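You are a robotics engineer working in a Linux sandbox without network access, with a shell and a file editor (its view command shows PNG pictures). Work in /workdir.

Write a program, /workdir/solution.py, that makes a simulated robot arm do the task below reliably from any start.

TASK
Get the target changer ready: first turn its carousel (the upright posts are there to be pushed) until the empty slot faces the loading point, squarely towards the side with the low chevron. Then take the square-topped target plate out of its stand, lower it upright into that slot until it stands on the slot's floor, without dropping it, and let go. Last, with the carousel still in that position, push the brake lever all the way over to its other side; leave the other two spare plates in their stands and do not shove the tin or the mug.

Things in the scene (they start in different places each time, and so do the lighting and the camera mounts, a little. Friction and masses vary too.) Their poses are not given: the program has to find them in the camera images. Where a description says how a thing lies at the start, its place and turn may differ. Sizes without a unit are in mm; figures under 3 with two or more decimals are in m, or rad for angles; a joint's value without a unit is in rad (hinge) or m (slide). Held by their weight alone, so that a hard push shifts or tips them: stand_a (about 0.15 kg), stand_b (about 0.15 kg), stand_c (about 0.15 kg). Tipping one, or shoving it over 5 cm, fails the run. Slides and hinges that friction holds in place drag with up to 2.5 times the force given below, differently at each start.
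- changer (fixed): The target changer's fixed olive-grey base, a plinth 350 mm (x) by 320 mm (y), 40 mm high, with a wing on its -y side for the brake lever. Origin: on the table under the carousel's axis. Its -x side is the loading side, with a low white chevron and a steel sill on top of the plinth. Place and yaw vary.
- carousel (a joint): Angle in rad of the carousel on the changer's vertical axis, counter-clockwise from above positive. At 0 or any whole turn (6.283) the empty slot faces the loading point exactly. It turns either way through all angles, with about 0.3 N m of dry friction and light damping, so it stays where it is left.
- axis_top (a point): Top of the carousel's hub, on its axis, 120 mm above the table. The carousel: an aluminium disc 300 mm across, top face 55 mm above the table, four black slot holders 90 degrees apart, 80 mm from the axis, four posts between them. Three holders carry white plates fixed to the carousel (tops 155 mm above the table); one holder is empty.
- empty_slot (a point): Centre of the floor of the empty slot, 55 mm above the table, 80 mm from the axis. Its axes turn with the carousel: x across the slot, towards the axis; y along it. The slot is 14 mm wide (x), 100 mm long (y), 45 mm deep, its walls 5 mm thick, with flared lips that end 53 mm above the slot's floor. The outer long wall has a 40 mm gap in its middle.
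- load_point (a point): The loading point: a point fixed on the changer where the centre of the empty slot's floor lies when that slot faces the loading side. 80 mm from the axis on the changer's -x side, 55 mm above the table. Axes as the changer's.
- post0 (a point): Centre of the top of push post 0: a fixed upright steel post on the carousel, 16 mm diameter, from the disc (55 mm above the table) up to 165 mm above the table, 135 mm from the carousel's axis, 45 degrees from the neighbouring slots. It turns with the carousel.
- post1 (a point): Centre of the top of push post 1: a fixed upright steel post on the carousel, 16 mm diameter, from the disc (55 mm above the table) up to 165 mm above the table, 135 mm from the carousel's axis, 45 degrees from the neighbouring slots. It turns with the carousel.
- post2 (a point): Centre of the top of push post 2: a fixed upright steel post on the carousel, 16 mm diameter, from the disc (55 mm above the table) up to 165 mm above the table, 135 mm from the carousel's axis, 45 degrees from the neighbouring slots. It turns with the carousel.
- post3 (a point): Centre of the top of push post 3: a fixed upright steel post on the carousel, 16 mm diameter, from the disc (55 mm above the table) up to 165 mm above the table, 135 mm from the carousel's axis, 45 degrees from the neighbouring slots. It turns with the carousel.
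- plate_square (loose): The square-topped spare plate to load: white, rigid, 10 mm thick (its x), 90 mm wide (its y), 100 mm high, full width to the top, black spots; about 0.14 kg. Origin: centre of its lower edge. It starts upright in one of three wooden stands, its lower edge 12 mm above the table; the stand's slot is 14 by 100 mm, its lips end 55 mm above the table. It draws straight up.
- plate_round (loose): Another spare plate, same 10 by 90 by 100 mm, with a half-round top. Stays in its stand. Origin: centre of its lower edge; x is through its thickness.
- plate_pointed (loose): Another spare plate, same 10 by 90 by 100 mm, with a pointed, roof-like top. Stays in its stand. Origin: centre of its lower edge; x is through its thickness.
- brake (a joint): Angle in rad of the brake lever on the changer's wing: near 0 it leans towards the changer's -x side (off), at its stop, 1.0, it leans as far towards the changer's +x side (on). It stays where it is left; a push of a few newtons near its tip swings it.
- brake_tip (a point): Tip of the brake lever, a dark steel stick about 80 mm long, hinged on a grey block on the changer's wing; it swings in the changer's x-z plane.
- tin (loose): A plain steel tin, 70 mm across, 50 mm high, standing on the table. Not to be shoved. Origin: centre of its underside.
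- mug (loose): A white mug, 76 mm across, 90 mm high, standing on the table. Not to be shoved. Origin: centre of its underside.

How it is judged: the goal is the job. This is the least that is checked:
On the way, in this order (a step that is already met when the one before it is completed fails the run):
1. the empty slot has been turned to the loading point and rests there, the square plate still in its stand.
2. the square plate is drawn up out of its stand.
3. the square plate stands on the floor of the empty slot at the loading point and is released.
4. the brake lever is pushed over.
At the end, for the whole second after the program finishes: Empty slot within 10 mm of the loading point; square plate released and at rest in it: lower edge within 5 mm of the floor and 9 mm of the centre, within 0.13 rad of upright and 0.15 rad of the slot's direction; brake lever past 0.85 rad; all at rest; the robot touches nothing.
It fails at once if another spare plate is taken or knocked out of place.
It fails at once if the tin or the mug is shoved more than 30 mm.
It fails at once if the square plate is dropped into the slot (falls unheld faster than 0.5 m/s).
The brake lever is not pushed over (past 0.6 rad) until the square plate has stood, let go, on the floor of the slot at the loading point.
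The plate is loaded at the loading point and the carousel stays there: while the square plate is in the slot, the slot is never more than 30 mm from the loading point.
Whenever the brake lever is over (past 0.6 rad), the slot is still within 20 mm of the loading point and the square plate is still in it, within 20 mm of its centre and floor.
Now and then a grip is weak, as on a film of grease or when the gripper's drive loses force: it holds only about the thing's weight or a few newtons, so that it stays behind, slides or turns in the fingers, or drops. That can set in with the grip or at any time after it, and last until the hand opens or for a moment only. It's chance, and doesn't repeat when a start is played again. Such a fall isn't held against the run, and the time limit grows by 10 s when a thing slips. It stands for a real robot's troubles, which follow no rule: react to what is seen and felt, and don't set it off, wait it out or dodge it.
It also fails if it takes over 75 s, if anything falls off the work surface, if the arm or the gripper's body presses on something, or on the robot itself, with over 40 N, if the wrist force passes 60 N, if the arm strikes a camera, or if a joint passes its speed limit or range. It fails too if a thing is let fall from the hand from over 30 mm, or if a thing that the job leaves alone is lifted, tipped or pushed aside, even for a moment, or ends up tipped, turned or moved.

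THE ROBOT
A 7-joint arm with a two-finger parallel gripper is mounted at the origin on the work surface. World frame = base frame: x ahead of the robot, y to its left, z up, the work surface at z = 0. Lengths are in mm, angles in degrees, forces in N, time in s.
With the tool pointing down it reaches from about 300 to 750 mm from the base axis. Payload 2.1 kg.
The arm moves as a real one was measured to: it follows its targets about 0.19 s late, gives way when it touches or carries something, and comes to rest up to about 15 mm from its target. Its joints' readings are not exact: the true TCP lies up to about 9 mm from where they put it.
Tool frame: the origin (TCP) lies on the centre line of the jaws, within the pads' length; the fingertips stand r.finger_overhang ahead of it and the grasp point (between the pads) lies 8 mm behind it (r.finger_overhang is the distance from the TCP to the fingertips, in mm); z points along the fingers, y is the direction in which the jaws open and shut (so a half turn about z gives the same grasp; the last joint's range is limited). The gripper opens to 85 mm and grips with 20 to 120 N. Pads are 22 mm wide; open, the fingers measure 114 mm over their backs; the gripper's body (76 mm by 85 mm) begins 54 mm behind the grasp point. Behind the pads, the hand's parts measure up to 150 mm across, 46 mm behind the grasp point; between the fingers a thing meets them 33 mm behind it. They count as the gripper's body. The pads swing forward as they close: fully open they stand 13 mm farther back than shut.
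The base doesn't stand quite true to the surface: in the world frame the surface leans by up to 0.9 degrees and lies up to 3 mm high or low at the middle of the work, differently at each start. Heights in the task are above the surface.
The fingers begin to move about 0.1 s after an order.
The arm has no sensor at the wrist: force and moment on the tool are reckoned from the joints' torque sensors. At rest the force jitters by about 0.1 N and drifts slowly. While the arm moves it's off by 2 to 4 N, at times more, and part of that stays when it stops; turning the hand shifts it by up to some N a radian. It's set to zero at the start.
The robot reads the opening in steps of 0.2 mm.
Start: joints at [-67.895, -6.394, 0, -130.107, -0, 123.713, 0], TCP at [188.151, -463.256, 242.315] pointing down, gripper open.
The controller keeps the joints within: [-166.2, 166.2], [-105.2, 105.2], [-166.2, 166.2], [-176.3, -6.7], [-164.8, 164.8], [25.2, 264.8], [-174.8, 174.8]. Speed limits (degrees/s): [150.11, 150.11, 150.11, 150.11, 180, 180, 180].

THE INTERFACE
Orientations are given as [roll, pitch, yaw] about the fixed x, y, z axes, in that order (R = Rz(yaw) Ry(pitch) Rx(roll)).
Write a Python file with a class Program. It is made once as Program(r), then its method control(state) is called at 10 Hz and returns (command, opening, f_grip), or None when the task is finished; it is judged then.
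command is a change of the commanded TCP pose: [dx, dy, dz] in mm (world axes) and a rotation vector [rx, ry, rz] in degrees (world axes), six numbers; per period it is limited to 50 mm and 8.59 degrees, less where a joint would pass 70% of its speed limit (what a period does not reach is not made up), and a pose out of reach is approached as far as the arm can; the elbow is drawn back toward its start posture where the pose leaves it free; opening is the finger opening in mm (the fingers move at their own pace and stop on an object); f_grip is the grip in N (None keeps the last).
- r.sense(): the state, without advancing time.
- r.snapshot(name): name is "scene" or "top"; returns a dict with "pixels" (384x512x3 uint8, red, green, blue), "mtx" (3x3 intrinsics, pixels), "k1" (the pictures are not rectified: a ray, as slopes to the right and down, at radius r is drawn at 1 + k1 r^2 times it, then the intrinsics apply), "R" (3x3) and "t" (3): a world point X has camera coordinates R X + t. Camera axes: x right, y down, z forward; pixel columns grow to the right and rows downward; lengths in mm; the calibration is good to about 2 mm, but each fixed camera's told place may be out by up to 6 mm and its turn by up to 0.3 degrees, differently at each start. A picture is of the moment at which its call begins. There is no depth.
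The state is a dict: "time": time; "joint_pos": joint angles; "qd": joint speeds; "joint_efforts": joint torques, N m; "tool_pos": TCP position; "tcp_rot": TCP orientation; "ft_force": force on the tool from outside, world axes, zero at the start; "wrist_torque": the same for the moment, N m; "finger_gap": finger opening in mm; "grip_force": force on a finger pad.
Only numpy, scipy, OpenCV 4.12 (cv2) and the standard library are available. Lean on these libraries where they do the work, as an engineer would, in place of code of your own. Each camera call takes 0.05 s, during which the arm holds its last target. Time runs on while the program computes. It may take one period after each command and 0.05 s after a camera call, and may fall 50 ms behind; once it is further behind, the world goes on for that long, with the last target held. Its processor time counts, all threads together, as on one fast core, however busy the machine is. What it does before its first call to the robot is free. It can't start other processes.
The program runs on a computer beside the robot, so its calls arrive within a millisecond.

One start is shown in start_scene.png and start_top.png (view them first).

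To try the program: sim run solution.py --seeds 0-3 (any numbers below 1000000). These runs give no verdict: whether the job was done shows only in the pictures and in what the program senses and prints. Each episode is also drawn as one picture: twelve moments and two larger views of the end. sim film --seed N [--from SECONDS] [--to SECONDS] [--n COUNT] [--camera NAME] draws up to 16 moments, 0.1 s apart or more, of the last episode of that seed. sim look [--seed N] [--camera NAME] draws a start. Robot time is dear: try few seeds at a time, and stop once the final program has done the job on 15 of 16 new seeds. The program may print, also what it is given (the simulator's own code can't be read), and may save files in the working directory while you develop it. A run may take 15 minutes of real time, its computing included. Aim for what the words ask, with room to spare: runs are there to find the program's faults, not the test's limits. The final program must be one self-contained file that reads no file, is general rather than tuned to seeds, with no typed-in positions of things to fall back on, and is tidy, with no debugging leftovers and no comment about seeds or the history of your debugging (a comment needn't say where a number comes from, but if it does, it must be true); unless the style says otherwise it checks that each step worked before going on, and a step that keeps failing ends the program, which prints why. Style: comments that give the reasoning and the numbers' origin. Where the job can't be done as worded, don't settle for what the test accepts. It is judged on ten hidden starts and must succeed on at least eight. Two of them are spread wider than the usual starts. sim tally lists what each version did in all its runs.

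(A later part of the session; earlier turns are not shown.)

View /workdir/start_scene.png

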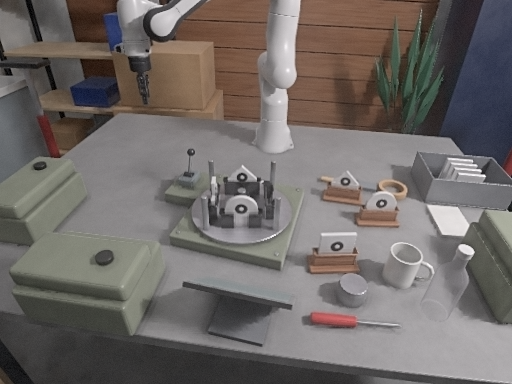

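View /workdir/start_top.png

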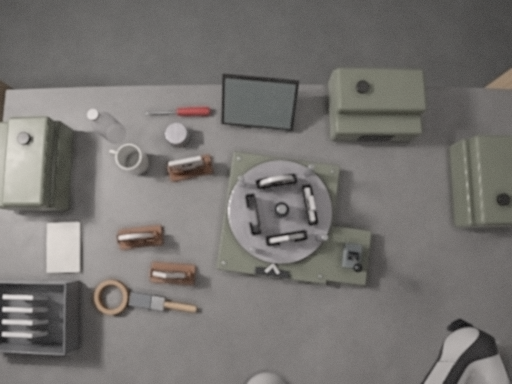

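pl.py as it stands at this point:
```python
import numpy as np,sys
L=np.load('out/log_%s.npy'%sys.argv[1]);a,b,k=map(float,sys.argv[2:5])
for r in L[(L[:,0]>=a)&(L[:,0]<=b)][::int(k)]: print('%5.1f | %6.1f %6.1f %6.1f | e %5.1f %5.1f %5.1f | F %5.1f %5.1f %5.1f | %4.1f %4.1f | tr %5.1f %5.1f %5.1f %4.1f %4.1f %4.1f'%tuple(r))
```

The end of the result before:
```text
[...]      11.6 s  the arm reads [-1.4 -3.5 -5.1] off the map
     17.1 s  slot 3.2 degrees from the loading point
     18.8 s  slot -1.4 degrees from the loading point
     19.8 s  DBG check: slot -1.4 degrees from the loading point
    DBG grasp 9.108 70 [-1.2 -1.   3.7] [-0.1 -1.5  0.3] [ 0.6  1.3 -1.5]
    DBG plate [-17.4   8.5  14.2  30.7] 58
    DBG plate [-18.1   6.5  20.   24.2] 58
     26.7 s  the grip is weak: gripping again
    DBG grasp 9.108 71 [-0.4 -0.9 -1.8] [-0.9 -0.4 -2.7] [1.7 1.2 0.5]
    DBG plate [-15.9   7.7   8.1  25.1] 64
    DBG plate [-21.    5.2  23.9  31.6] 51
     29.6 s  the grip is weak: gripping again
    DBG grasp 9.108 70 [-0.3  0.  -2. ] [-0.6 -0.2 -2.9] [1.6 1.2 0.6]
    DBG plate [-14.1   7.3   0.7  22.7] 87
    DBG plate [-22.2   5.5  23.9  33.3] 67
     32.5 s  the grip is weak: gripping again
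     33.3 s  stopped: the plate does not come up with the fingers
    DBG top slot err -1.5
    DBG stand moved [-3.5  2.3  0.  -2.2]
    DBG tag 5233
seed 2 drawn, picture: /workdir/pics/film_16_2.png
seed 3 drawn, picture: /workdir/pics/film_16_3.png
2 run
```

```bash
cd /workdir; python3 -c "
import cv2,numpy as np
a=[cv2.imread('out/im_%s.png'%t) for t in (5396,5233)];W=max(i.shape[1] for i in a)
cv2.imwrite('pics/a.png',np.vstack([np.pad(i,((0,0),(0,W-i.shape[1]),(0,0))) for i in a]))"; python3 pl.py 5233 13 20 1; python3 pl.py 5396 29 41 2
```

View /workdir/pics/a.png

```text
 13.1 |  425.0 -134.4  194.1 | e -16.1  13.7  -4.1 | F  -1.7   0.8  -1.7 | 50.1  0.0 | tr  -6.5   4.2   5.3  0.2 -0.3  0.0
 13.2 |  412.1 -124.1  194.7 | e  -3.2   3.4  -4.7 | F  -1.2   0.2  -1.3 | 50.1  0.0 | tr  -6.5   3.7   4.9  0.2 -0.5 -0.1
 13.3 |  404.6 -120.3  194.9 | e   4.3  -0.3  -7.6 | F  -0.9  -0.1  -1.4 | 50.1  0.0 | tr  -5.9   3.0   4.1  0.1 -0.8 -0.3
 13.4 |  402.1 -119.8  193.8 | e   6.8  -0.9 -13.4 | F   0.5  -0.5  -1.3 | 50.1  0.0 | tr  -4.6   2.4   3.0  0.2 -1.0 -0.6
 13.5 |  402.2 -119.9  190.3 | e   6.7  -0.8 -18.8 | F  -0.2   0.1  -0.3 | 50.1  0.0 | tr  -2.9   2.1   1.8  0.2 -1.1 -0.9
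 13.6 |  402.5 -120.1  184.1 | e   6.3  -0.6 -21.5 | F  -0.4  -0.5  -1.7 | 50.1  0.0 | tr  -1.4   1.9   0.7  0.3 -1.2 -1.0
 13.7 |  403.1 -120.3  175.4 | e   5.8  -0.4 -19.7 | F  -1.0  -0.3   0.1 | 50.1  0.0 | tr  -0.1   1.8  -0.3  0.3 -1.1 -1.1
 13.8 |  403.7 -120.4  165.7 | e   5.2  -0.3 -12.7 | F  -1.5  -0.5   0.3 | 50.1  0.0 | tr   1.1   1.7  -1.1  0.4 -1.1 -1.1
 13.9 |  404.4 -120.6  157.3 | e   4.4  -0.1  -8.3 | F  -0.5  -0.0  -0.7 | 50.1  0.0 | tr   2.2   1.6  -1.5  0.5 -1.0 -1.1
 14.0 |  405.3 -121.0  151.2 | e   3.6   0.4  -6.2 | F  -0.8  -0.2  -0.9 | 50.1  0.0 | tr   3.2   1.6  -1.5  0.5 -0.9 -1.1
 14.1 |  406.1 -121.3  146.6 | e   2.8   0.6  -5.6 | F  -1.3   0.6  -1.1 | 50.1  0.0 | tr   4.0   1.7  -1.1  0.5 -0.9 -1.0
 14.2 |  406.9 -121.2  143.0 | e   2.0   0.5  -6.0 | F  -0.9   0.3  -0.3 | 50.1  0.0 | tr   4.7   1.9  -0.5  0.5 -0.9 -1.0
 14.3 |  407.8 -120.9  139.9 | e   1.1   0.2  -2.9 | F  -0.7  -0.7  -1.5 | 50.1  0.0 | tr   5.1   2.0  -0.1  0.5 -0.9 -0.9
 14.4 |  408.3 -120.4  137.5 | e   0.6  -0.2  -0.5 | F  -0.3  -1.0  -1.0 | 50.1  0.0 | tr   5.4   2.1   0.3  0.5 -0.8 -0.8
 14.5 |  408.4 -120.0  136.4 | e   0.5  -0.7   0.6 | F  -0.8  -0.6  -1.2 | 50.1  0.0 | tr   5.4   2.1   0.3  0.5 -0.8 -0.8
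 14.6 |  408.5 -119.7  136.3 | e   0.3  -1.0   0.7 | F  -1.4  -0.5  -1.1 | 36.8  0.0 | tr   5.4   2.1   0.3  0.5 -0.8 -0.8
 14.7 |  408.6 -119.6  136.3 | e   0.3  -1.1   0.7 | F  -1.6  -0.3  -1.4 | 22.1  0.0 | tr   5.4   2.1   0.3  0.5 -0.8 -0.8
 14.8 |  408.6 -119.6  136.3 | e   0.3  -1.1   0.7 | F  -1.8  -0.4  -1.3 | 20.9  0.0 | tr   5.4   2.1   0.3  0.5 -0.8 -0.8
 14.9 |  408.6 -119.6  136.4 | e  -0.8  -2.8   0.6 | F  -1.8  -0.2  -1.2 | 20.9  0.0 | tr   3.0  -2.1   0.4  0.4 -0.8 -0.8
 15.0 |  408.4 -120.5  136.4 | e  -3.4  -6.8   0.6 | F  -1.8  -0.0  -1.1 | 20.9  0.0 | tr   3.1  -2.2   0.6  0.3 -0.8 -0.7
 15.1 |  407.7 -122.6  136.4 | e  -6.5 -12.2   0.6 | F  -2.2   2.5  -1.7 | 20.9  1.4 | tr   3.3  -2.3   0.7  0.2 -0.8 -0.6
 15.2 |  406.8 -124.9  136.3 | e -10.0 -20.4   0.7 | F  -0.6   5.7   0.8 | 20.9  2.0 | tr   3.2  -2.3   0.9  0.1 -0.8 -0.4
 15.3 |  404.6 -130.0  135.9 | e -12.1 -28.7   1.1 | F  -1.5   6.4   0.2 | 20.9  2.2 | tr   3.0  -2.7   1.0  0.0 -0.8 -0.2
 15.4 |  401.2 -138.6  135.6 | e -11.4 -34.0   1.4 | F  -1.8   6.0  -0.0 | 20.9  2.3 | tr   2.8  -2.9   1.2 -0.1 -0.8 -0.1
 15.5 |  396.8 -149.7  135.4 | e  -8.3 -37.0   1.6 | F  -2.0   5.9  -1.7 | 20.9  2.2 | tr   2.8  -2.7   1.4 -0.2 -0.8 -0.0
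 15.6 |  392.5 -162.5  135.4 | e  -3.9 -38.3   1.6 | F   1.0   5.3  -4.9 | 20.9  2.1 | tr   2.8  -2.4   1.7 -0.4 -0.7  0.1
 15.7 |  390.0 -175.9  135.3 | e   0.2 -39.0   1.7 | F   2.3   4.2  -5.4 | 20.9  2.0 | tr   2.9  -2.0   1.9 -0.5 -0.7  0.1
 15.8 |  389.2 -188.8  135.2 | e   4.1 -39.8   1.8 | F  -0.9   3.5  -2.3 | 20.9  2.1 | tr   3.0  -1.8   2.1 -0.6 -0.6  0.2
 15.9 |  389.6 -201.8  135.1 | e   8.2 -40.3   1.9 | F  -2.9   4.2  -3.0 | 20.9  2.1 | tr   3.1  -1.6   2.4 -0.7 -0.6  0.2
 16.0 |  391.3 -214.9  135.1 | e  12.4 -39.9   1.9 | F  -4.5   3.4  -2.6 | 20.9  2.1 | tr   3.2  -1.5   2.6 -0.8 -0.5  0.2
 16.1 |  394.4 -228.6  135.2 | e  16.5 -38.5   1.8 | F  -5.1   3.6  -3.8 | 20.9  2.1 | tr   3.2  -1.3   2.8 -0.9 -0.4  0.2
 16.2 |  398.9 -242.0  135.3 | e  20.5 -36.4   1.7 | F  -5.4   3.3  -1.9 | 20.9  2.1 | tr   3.2  -1.0   3.1 -0.9 -0.3  0.3
 16.3 |  404.6 -254.7  135.4 | e  22.4 -32.1   1.6 | F  -5.5   2.0  -1.7 | 20.9  2.0 | tr   3.2  -0.7   3.3 -0.9 -0.2  0.3
 16.4 |  411.2 -266.6  135.4 | e  22.2 -26.4   1.6 | F  -6.1   1.9  -2.3 | 20.9  2.0 | tr   3.1  -0.5   3.5 -0.9 -0.1  0.3
 16.5 |  418.2 -276.8  135.4 | e  19.8 -20.1   1.6 | F  -5.4   1.9  -3.4 | 20.9  1.9 | tr   3.2  -0.3   3.8 -0.9 -0.0  0.3
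 16.6 |  424.8 -284.8  135.5 | e  16.2 -14.5   1.5 | F  -5.8   2.7  -2.7 | 20.9  1.7 | tr   3.2  -0.1   4.1 -0.8  0.0  0.4
 16.7 |  430.2 -290.3  135.5 | e  12.3 -10.1   1.5 | F  -5.4   1.2  -2.2 | 20.9  1.6 | tr   3.2   0.1   4.4 -0.7  0.0  0.5
 16.8 |  434.0 -293.6  135.6 | e   9.6  -7.7   1.4 | F  -5.5   0.3  -1.9 | 20.9  1.6 | tr   3.1   0.3   4.7 -0.5  0.0  0.5
 16.9 |  436.3 -295.2  135.5 | e  -2.3   1.6   0.1 | F  -4.7   0.8  -1.1 | 20.9  1.5 | tr   0.0   0.0   0.0 -0.5  0.0  0.5
 17.0 |  436.6 -295.0  135.2 | e  -2.5   1.5   0.4 | F  -2.1  -0.1  -1.3 | 20.9  0.0 | tr   0.0   0.0   0.0 -0.5  0.0  0.5
 17.1 |  436.0 -294.5  134.5 | e  -2.0   0.9   1.1 | F  -1.1  -0.5  -0.5 | 20.9  0.0 | tr   0.0   0.0   0.0 -0.5  0.0  0.5
 17.3 |  435.4 -294.0  133.9 | e  -1.6   0.7   3.1 | F  -0.7  -0.1  -0.4 | 20.9  0.0 | tr  -0.5   0.2   0.3 -0.4 -0.1  0.7
 17.4 |  435.3 -294.3  133.9 | e  -3.1   2.4   3.1 | F  -1.2   0.3  -0.2 | 20.9  0.0 | tr  -0.5  -0.0   0.7 -0.3 -0.2  0.7
 17.5 |  434.8 -294.7  133.8 | e  -4.3   4.4   3.2 | F  -1.2   0.1  -0.7 | 20.9  0.0 | tr  -0.6  -0.1   1.2 -0.1 -0.3  0.7
 17.6 |  433.8 -294.7  133.2 | e  -5.0   6.0   3.8 | F  -0.5  -0.2  -0.7 | 20.9  0.0 | tr  -0.7   0.1   1.9 -0.0 -0.3  0.6
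 17.7 |  432.5 -294.1  132.5 | e  -5.2   6.9   4.5 | F  -0.9  -0.6  -0.7 | 20.9  0.0 | tr  -0.7   0.4   2.8  0.1 -0.4  0.4
 17.8 |  431.3 -293.1  132.5 | e  -5.3   7.2   4.5 | F   1.5  -2.4  -3.4 | 20.9  1.4 | tr  -0.6   0.8   3.9  0.1 -0.6  0.2
 17.9 |  430.8 -292.6  132.8 | e  -5.8   7.9   4.2 | F   1.9  -2.5  -3.9 | 20.9  1.6 | tr  -0.5   1.2   5.0  0.2 -0.7 -0.0
 18.0 |  430.1 -292.0  133.0 | e  -6.1   8.3   4.0 | F   1.7  -3.0  -4.2 | 20.9  1.6 | tr  -0.5   1.7   6.0  0.2 -0.8 -0.3
 18.1 |  429.1 -291.0  133.4 | e  -6.1   8.4   3.6 | F   1.3  -3.4  -4.2 | 20.9  1.6 | tr  -0.3   2.2   7.0  0.2 -0.9 -0.5
 18.2 |  428.1 -289.9  134.2 | e  -6.0   8.3   2.8 | F   2.2  -5.4  -4.2 | 20.9  1.6 | tr  -0.1   2.5   7.9  0.2 -0.9 -0.6
 18.3 |  427.1 -288.7  135.3 | e  -5.9   8.1   1.7 | F   1.8  -4.5  -3.9 | 20.9  1.6 | tr   0.2   2.8   8.6  0.2 -1.0 -0.8
 18.4 |  426.2 -287.4  136.5 | e  -5.9   7.9   0.5 | F   1.3  -4.9  -4.2 | 20.9  1.6 | tr   0.5   3.0   9.0  0.1 -1.1 -0.8
 18.5 |  425.3 -286.1  137.4 | e  -6.0   7.7  -0.4 | F   0.9  -5.0  -5.0 | 20.9  1.6 | tr   0.7   3.1   9.1  0.1 -1.1 -0.8
 18.6 |  424.5 -284.9  137.9 | e   0.9  -1.2  -0.5 | F   0.4  -3.8  -4.2 | 20.9  1.5 | tr   0.0   0.0   0.0  0.1 -1.1 -0.8
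 18.7 |  424.4 -285.0  137.8 | e   0.9  -1.0  -0.5 | F  -0.6  -0.4  -1.9 | 20.9  0.1 | tr   0.0   0.0   0.0  0.1 -1.1 -0.8
 18.8 |  423.9 -285.8  137.8 | e   1.4  -0.3  -0.4 | F  -0.6  -0.4  -1.8 | 20.9  0.0 | tr   0.0   0.0   0.0  0.1 -1.1 -0.8
 19.0 |  423.1 -286.9  137.8 | e   2.2   0.9  -0.4 | F  -0.9  -0.4  -1.7 | 20.9  0.0 | tr   0.0   0.0   0.0  0.1 -1.1 -0.8
 19.1 |  423.2 -286.8  137.8 | e   2.1   0.8  -0.4 | F  -0.9  -0.3  -1.4 | 34.4  0.0 | tr   0.0   0.0   0.0  0.1 -1.1 -0.8
 19.2 |  423.3 -286.6  137.8 | e   2.0   0.6  -0.4 | F  -1.0  -0.5  -1.4 | 43.9  0.0 | tr   0.0   0.0   0.0  0.1 -1.1 -0.8
 19.3 |  423.4 -286.5  137.8 | e   1.9   0.4   3.5 | F  -1.3  -0.7  -1.1 | 44.1  0.0 | tr   0.5   0.2  -0.1  0.0 -1.0 -0.8
 19.4 |  423.5 -286.3  137.8 | e   1.8   0.3  13.2 | F  -1.4  -1.0  -1.0 | 44.1  0.0 | tr   1.0   0.3  -0.2 -0.0 -1.0 -0.8
 19.5 |  424.3 -286.4  138.7 | e   1.0   0.3  25.0 | F  -1.6  -1.2  -2.6 | 44.1  0.0 | tr   1.4   0.3   0.1 -0.1 -0.9 -0.8
 19.6 |  427.1 -287.4  143.7 | e  -1.8   1.3  32.6 | F  -1.9  -0.7  -2.9 | 44.1  0.0 | tr   1.7   0.4   1.2 -0.1 -0.9 -0.8
 19.7 |  429.3 -287.7  153.8 | e  -4.0   1.7  32.3 | F  -1.7  -0.5  -2.4 | 44.1  0.0 | tr   1.4   0.6   2.8 -0.1 -0.7 -0.8
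 19.8 |  430.7 -287.7  167.3 | e  -5.4   1.6  22.7 | F  -1.5   0.2  -2.0 | 44.1  0.0 | tr   0.8   0.9   4.3 -0.0 -0.6 -0.8
 20.0 |  431.1 -287.2  184.9 | e  -5.4   4.4   5.1 | F  -2.0   0.3  -0.8 | 44.1  0.0 | tr  -0.2   1.2   5.7 -0.0 -0.4 -0.7
 29.1 |  522.0   67.3  255.0 | e -14.8 -55.2  -1.8 | F  -0.6   1.1  -1.1 |  8.9 72.5 | tr  -7.2   0.6   6.9  0.6  0.3  0.6
 29.3 |  504.8    4.3  256.0 | e -11.1 -56.4  -3.0 | F  -1.4   1.9  -1.6 |  8.9 72.5 | tr  -7.3   1.4   6.8  0.6  0.1  0.6
 29.5 |  488.9  -57.6  255.4 | e  -7.5 -53.4  -2.7 | F  -1.4   1.3  -1.0 |  8.9 72.5 | tr  -7.0   2.1   6.5  0.5 -0.0  0.6
 29.7 |  474.8 -114.1  254.7 | e  -3.7 -45.5  -2.2 | F  -1.7   2.0  -1.1 |  8.9 72.5 | tr  -6.5   2.7   6.3  0.4 -0.2  0.7
 29.9 |  462.8 -158.6  254.5 | e   1.4 -33.9  -2.1 | F  -2.4   1.0  -1.5 |  8.9 72.5 | tr  -5.6   3.2   6.1  0.2 -0.3  0.8
 30.1 |  454.0 -186.3  254.8 | e   7.7 -18.5  -2.4 | F  -1.4   0.7  -0.8 |  8.9 72.5 | tr  -3.8   3.2   5.7 -0.1 -0.5  0.9
 30.3 |  451.9 -196.2  254.6 | e   9.7  -8.6  -2.2 | F  -1.8   1.3  -0.5 |  8.9 72.5 | tr   0.1   1.6   4.8 -0.6 -0.6  1.0
 30.5 |  455.7 -196.4  253.3 | e   5.9  -8.3  -0.9 | F  -2.4   1.1  -1.2 |  8.9 72.5 | tr   4.6  -1.9   3.8 -1.2 -0.6  1.0
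 30.7 |  460.4 -198.7  251.3 | e   1.3  -6.1  -9.3 | F  -2.3   1.0  -0.8 |  8.9 72.5 | tr   7.0  -5.8   3.5 -1.6 -0.6  0.9
 30.9 |  463.8 -203.8  242.3 | e  -2.2  -0.9 -19.6 | F  -1.9   0.8  -0.8 |  8.9 72.5 | tr   7.2  -8.2   3.3 -1.6 -0.5  0.8
 31.1 |  465.9 -208.7  224.6 | e  -4.3   4.0 -12.2 | F  -0.4   1.5  -0.5 |  8.9 72.5 | tr   6.1  -8.0   2.7 -1.5 -0.5  0.8
 31.3 |  464.6 -209.7  210.4 | e  -3.3   3.6   3.6 | F  -1.0   1.4  -1.1 |  8.9 72.5 | tr   4.3  -6.1   2.8 -1.3 -0.6  0.8
 31.5 |  464.8 -209.9  210.7 | e  -4.4   0.0   8.0 | F  -0.7   1.5  -1.7 |  8.9 72.5 | tr   2.7  -3.9   4.5 -1.0 -1.0  0.8
 31.7 |  465.2 -210.8  214.1 | e  -4.7   1.0  -2.6 | F  -1.4   1.6  -0.9 |  8.9 72.5 | tr   0.7  -2.5   6.4 -0.9 -1.2  0.8
 31.9 |  463.7 -210.3  212.0 | e  -3.2   0.5  -7.6 | F  -1.7   1.6  -0.9 |  8.9 72.5 | tr  -1.4  -1.8   7.2 -1.1 -1.3  0.7
 32.1 |  460.8 -209.3  205.2 | e  -0.3  -0.6  -8.1 | F  -1.0   0.6  -1.8 |  8.9 72.5 | tr  -2.6  -1.7   6.9 -1.3 -1.2  0.6
 32.3 |  458.3 -208.4  199.0 | e   2.2  -1.4  -9.1 | F  -0.6   0.8  -1.2 |  8.9 72.5 | tr  -2.4  -2.0   6.5 -1.4 -1.1  0.5
 32.5 |  456.7 -207.8  193.8 | e   3.8  -2.0 -11.0 | F  -2.3   0.4  -0.2 |  8.9 72.5 | tr  -1.2  -2.8   5.4 -1.5 -1.0  0.4
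 32.7 |  456.8 -208.2  186.8 | e   3.6  -1.6 -11.2 | F  -1.8   1.4  -0.2 |  8.9 72.5 | tr   0.7  -3.7   3.5 -1.5 -0.9  0.2
 32.9 |  458.2 -209.4  177.5 | e   2.2  -0.4  -9.1 | F  -1.7   1.0  -0.5 |  8.9 72.5 | tr   2.3  -4.3   1.8 -1.4 -0.7  0.1
 33.1 |  459.6 -210.5  168.0 | e   0.9   0.6  -6.9 | F  -2.0   0.6  -1.0 |  8.9 72.5 | tr   3.2  -4.4   1.2 -1.4 -0.7 -0.1
 33.3 |  460.7 -211.2  160.2 | e  -0.2   1.4  -6.2 | F  -1.7   0.7  -0.6 |  8.9 72.5 | tr   3.5  -4.0   1.5 -1.3 -0.7 -0.2
 33.5 |  461.0 -211.4  153.4 | e  -0.5   1.5  -6.7 | F  -1.5   1.4  -0.9 |  8.9 72.5 | tr   3.3  -3.4   1.9 -1.2 -0.8 -0.4
 33.7 |  460.7 -211.2  146.9 | e  -0.2   1.4  -6.7 | F  -1.3  -0.0   0.4 |  8.9 72.5 | tr   3.0  -2.7   2.1 -1.0 -0.9 -0.4
 33.9 |  460.1 -211.0  140.6 | e   0.3   1.2  -6.4 | F  -1.7   0.5  -0.6 |  8.9 72.5 | tr   3.0  -2.1   2.1 -0.9 -1.0 -0.5
 34.1 |  459.8 -210.9  134.7 | e   0.6   1.1  -6.5 | F  -0.5   1.0  -1.0 |  8.9 72.5 | tr   3.2  -1.6   1.9 -0.7 -1.1 -0.6
 34.3 |  459.8 -210.9  128.7 | e   0.7   1.1  -6.5 | F  -0.5   1.0  -1.0 |  8.9 72.5 | tr   3.5  -1.1   1.6 -0.5 -1.1 -0.6
 34.5 |  460.1 -211.1  123.1 | e   0.3   1.3  -6.9 | F  -2.1   1.2   7.3 |  8.9 74.1 | tr   3.8  -0.6   1.4 -0.4 -1.2 -0.7
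 34.8 |  461.1 -211.3  123.3 | e  -0.6   1.4  -2.2 | F  -2.5   1.3   1.7 |  8.9 73.0 | tr   3.8  -0.6   1.4 -0.4 -1.2 -0.7
 35.0 |  461.2 -210.9  123.2 | e  -0.8   1.1  -2.1 | F  -1.9   0.7  -0.4 | 35.6  0.0 | tr   3.8  -0.6   1.4 -0.4 -1.2 -0.7
 35.2 |  461.3 -210.8  123.1 | e  -0.8   0.9  13.6 | F  -2.1   0.5  -0.4 | 36.0  0.0 | tr   3.4  -0.1   0.4 -0.2 -1.1 -0.7
 35.4 |  464.3 -212.0  129.8 | e  -3.8   2.2  39.1 | F  -1.6   0.5  -2.5 | 36.0  0.0 | tr   2.9   0.3   1.2 -0.1 -1.0 -0.7
 35.6 |  466.7 -213.0  159.4 | e  -6.3   3.1  36.2 | F  -1.3   0.8  -1.5 | 36.0  0.0 | tr   1.7   1.0   3.9  0.1 -0.8 -0.7
 35.8 |  466.2 -212.4  193.0 | e  -5.7   2.6   7.0 | F  -0.7   1.4   0.1 | 36.0  0.0 | tr  -0.0   1.8   5.7  0.2 -0.6 -0.7
 36.1 |  461.9 -211.7  202.8 | e -13.8 -15.0  -3.6 | F  -1.3   1.8  -0.6 | 22.8  0.0 | tr  -1.8   2.5   4.3  0.4 -0.1 -0.6
 36.3 |  450.2 -227.5  200.2 | e -32.3 -40.2  -3.2 | F  -0.6   2.9   0.0 |  0.0  0.0 | tr  -3.0   2.1   3.2  0.5  0.1 -0.4
 36.5 |  417.9 -272.6  196.0 | e -38.0 -46.7  -1.7 | F  -0.1   1.2  -0.9 |  0.0  0.0 | tr  -3.6   1.9   3.1  0.5  0.2 -0.3
 36.7 |  373.8 -326.7  194.9 | e -29.3 -40.6  -3.0 | F  -1.4   1.5  -0.0 |  0.0  0.0 | tr  -3.6   2.4   3.2  0.5  0.1 -0.2
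 36.9 |  333.4 -368.1  193.4 | e -11.5 -29.9  -3.2 | F  -1.6   1.1  -0.3 |  0.0  0.0 | tr  -2.7   3.2   3.1  0.5  0.1 -0.1
 37.1 |  313.2 -393.0  191.9 | e   5.4  -9.5  -1.9 | F  -1.7   1.4  -0.2 |  0.0  0.0 | tr  -0.5   3.4   2.8  0.5  0.0  0.1
 37.3 |  313.3 -397.9  190.1 | e   5.3  -4.6  -2.8 | F  -1.6   1.6   0.4 |  0.0  0.0 | tr   3.3   2.6   2.4  0.5 -0.1  0.4
 37.5 |  318.5 -395.2  186.7 | e   0.1  -7.3 -15.5 | F  -2.2   0.6   1.3 |  0.0  0.0 | tr   5.2   0.2   2.2  0.5 -0.2  0.6
 37.7 |  319.6 -396.1  174.0 | e  -1.1  -6.4 -22.3 | F  -1.3   1.3   0.7 |  0.0  0.0 | tr   5.1  -3.1   1.5  0.3 -0.4  0.6
 37.9 |  320.2 -401.9  154.4 | e  -1.6  -0.6 -12.2 | F  -2.0   0.2  -0.1 |  0.0  0.0 | tr   4.5  -4.9   0.4 -0.0 -0.6  0.5
 38.1 |  320.1 -404.9  140.3 | e  -1.5   2.4  -6.1 | F  -1.0   0.4  -0.4 |  0.0  0.0 | tr   3.8  -4.6   0.2 -0.3 -0.9  0.5
 38.3 |  320.1 -405.2  133.5 | e  -1.6   2.7  -7.3 | F  -1.5   1.3   0.5 |  0.0  0.0 | tr   3.0  -3.3   1.0 -0.5 -1.2  0.4
 38.5 |  319.3 -403.7  128.3 | e  -0.8   1.2  -2.1 | F  -1.5   0.9   0.1 |  0.0  0.0 | tr   2.3  -2.2   1.1 -0.6 -1.3  0.4
 38.7 |  320.1 -402.8  127.0 | e   9.3  -1.9  -0.8 | F  -1.6   1.1   0.6 |  0.0  0.0 | tr   2.1  -1.7   0.8 -0.7 -1.4  0.4
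 38.9 |  326.5 -400.6  127.3 | e  13.6  -6.3  -1.1 | F  -2.1   1.1  -0.3 |  0.0  0.0 | tr   2.6  -2.2   0.4 -0.7 -1.3  0.3
 39.1 |  337.6 -402.6  127.7 | e  13.3  -6.5  -1.5 | F  -1.7   1.5  -0.4 |  0.0  0.0 | tr   3.9  -4.2  -0.1 -0.6 -1.1 -0.1
 39.3 |  348.2 -407.5  127.6 | e  13.4  -3.8  -1.4 | F  -4.2   1.2   1.1 | -0.0  1.0 | tr   4.5  -5.2  -0.4 -0.5 -1.0 -0.3
 39.5 |  360.6 -412.0  126.8 | e  11.8  -1.4  -0.6 | F  -3.7   1.5   0.6 | -0.0  0.8 | tr   5.5  -5.6  -1.0 -0.2 -0.7 -0.6
 39.7 |  372.9 -415.1  125.9 | e  10.4  -0.5   0.3 | F  -3.0   1.0   0.6 | -0.0  0.6 | tr   5.9  -5.2  -1.2  0.2 -0.3 -0.7
 39.9 |  384.4 -417.5  125.5 | e   9.6  -0.3   0.8 | F  -3.9   1.5   0.6 | -0.0  0.5 | tr   5.6  -4.5  -1.0  0.4  0.0 -0.8
 40.1 |  394.6 -419.6  124.4 | e  10.2  -0.4   1.8 | F  -3.5   0.2  -0.5 | -0.0  0.6 | tr   5.2  -3.7  -0.5  0.5  0.2 -0.7
 40.3 |  403.7 -421.3  122.5 | e  11.9  -0.9   3.7 | F  -3.4   1.1  -1.8 | -0.0  0.7 | tr   5.1  -2.9   0.5  0.5  0.3 -0.6
 40.5 |  406.2 -421.5  122.1 | e  20.2  -2.9   4.1 | F -11.1   2.7   1.6 | -0.0  4.5 | tr   5.3  -2.6   1.3  0.4  0.3 -0.6
 40.7 |  406.1 -421.5  122.3 | e  -3.7   0.8  -0.0 | F -12.8   3.3   2.2 | -0.0  5.7 | tr  -0.0   0.0   0.0  0.1  0.1 -0.5
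 40.9 |  403.4 -422.2  119.2 | e -11.9   3.6   3.1 | F  -0.5   1.8  -0.4 |  0.0  0.0 | tr  -0.1   0.2   0.1 -0.7 -0.6 -0.2
```

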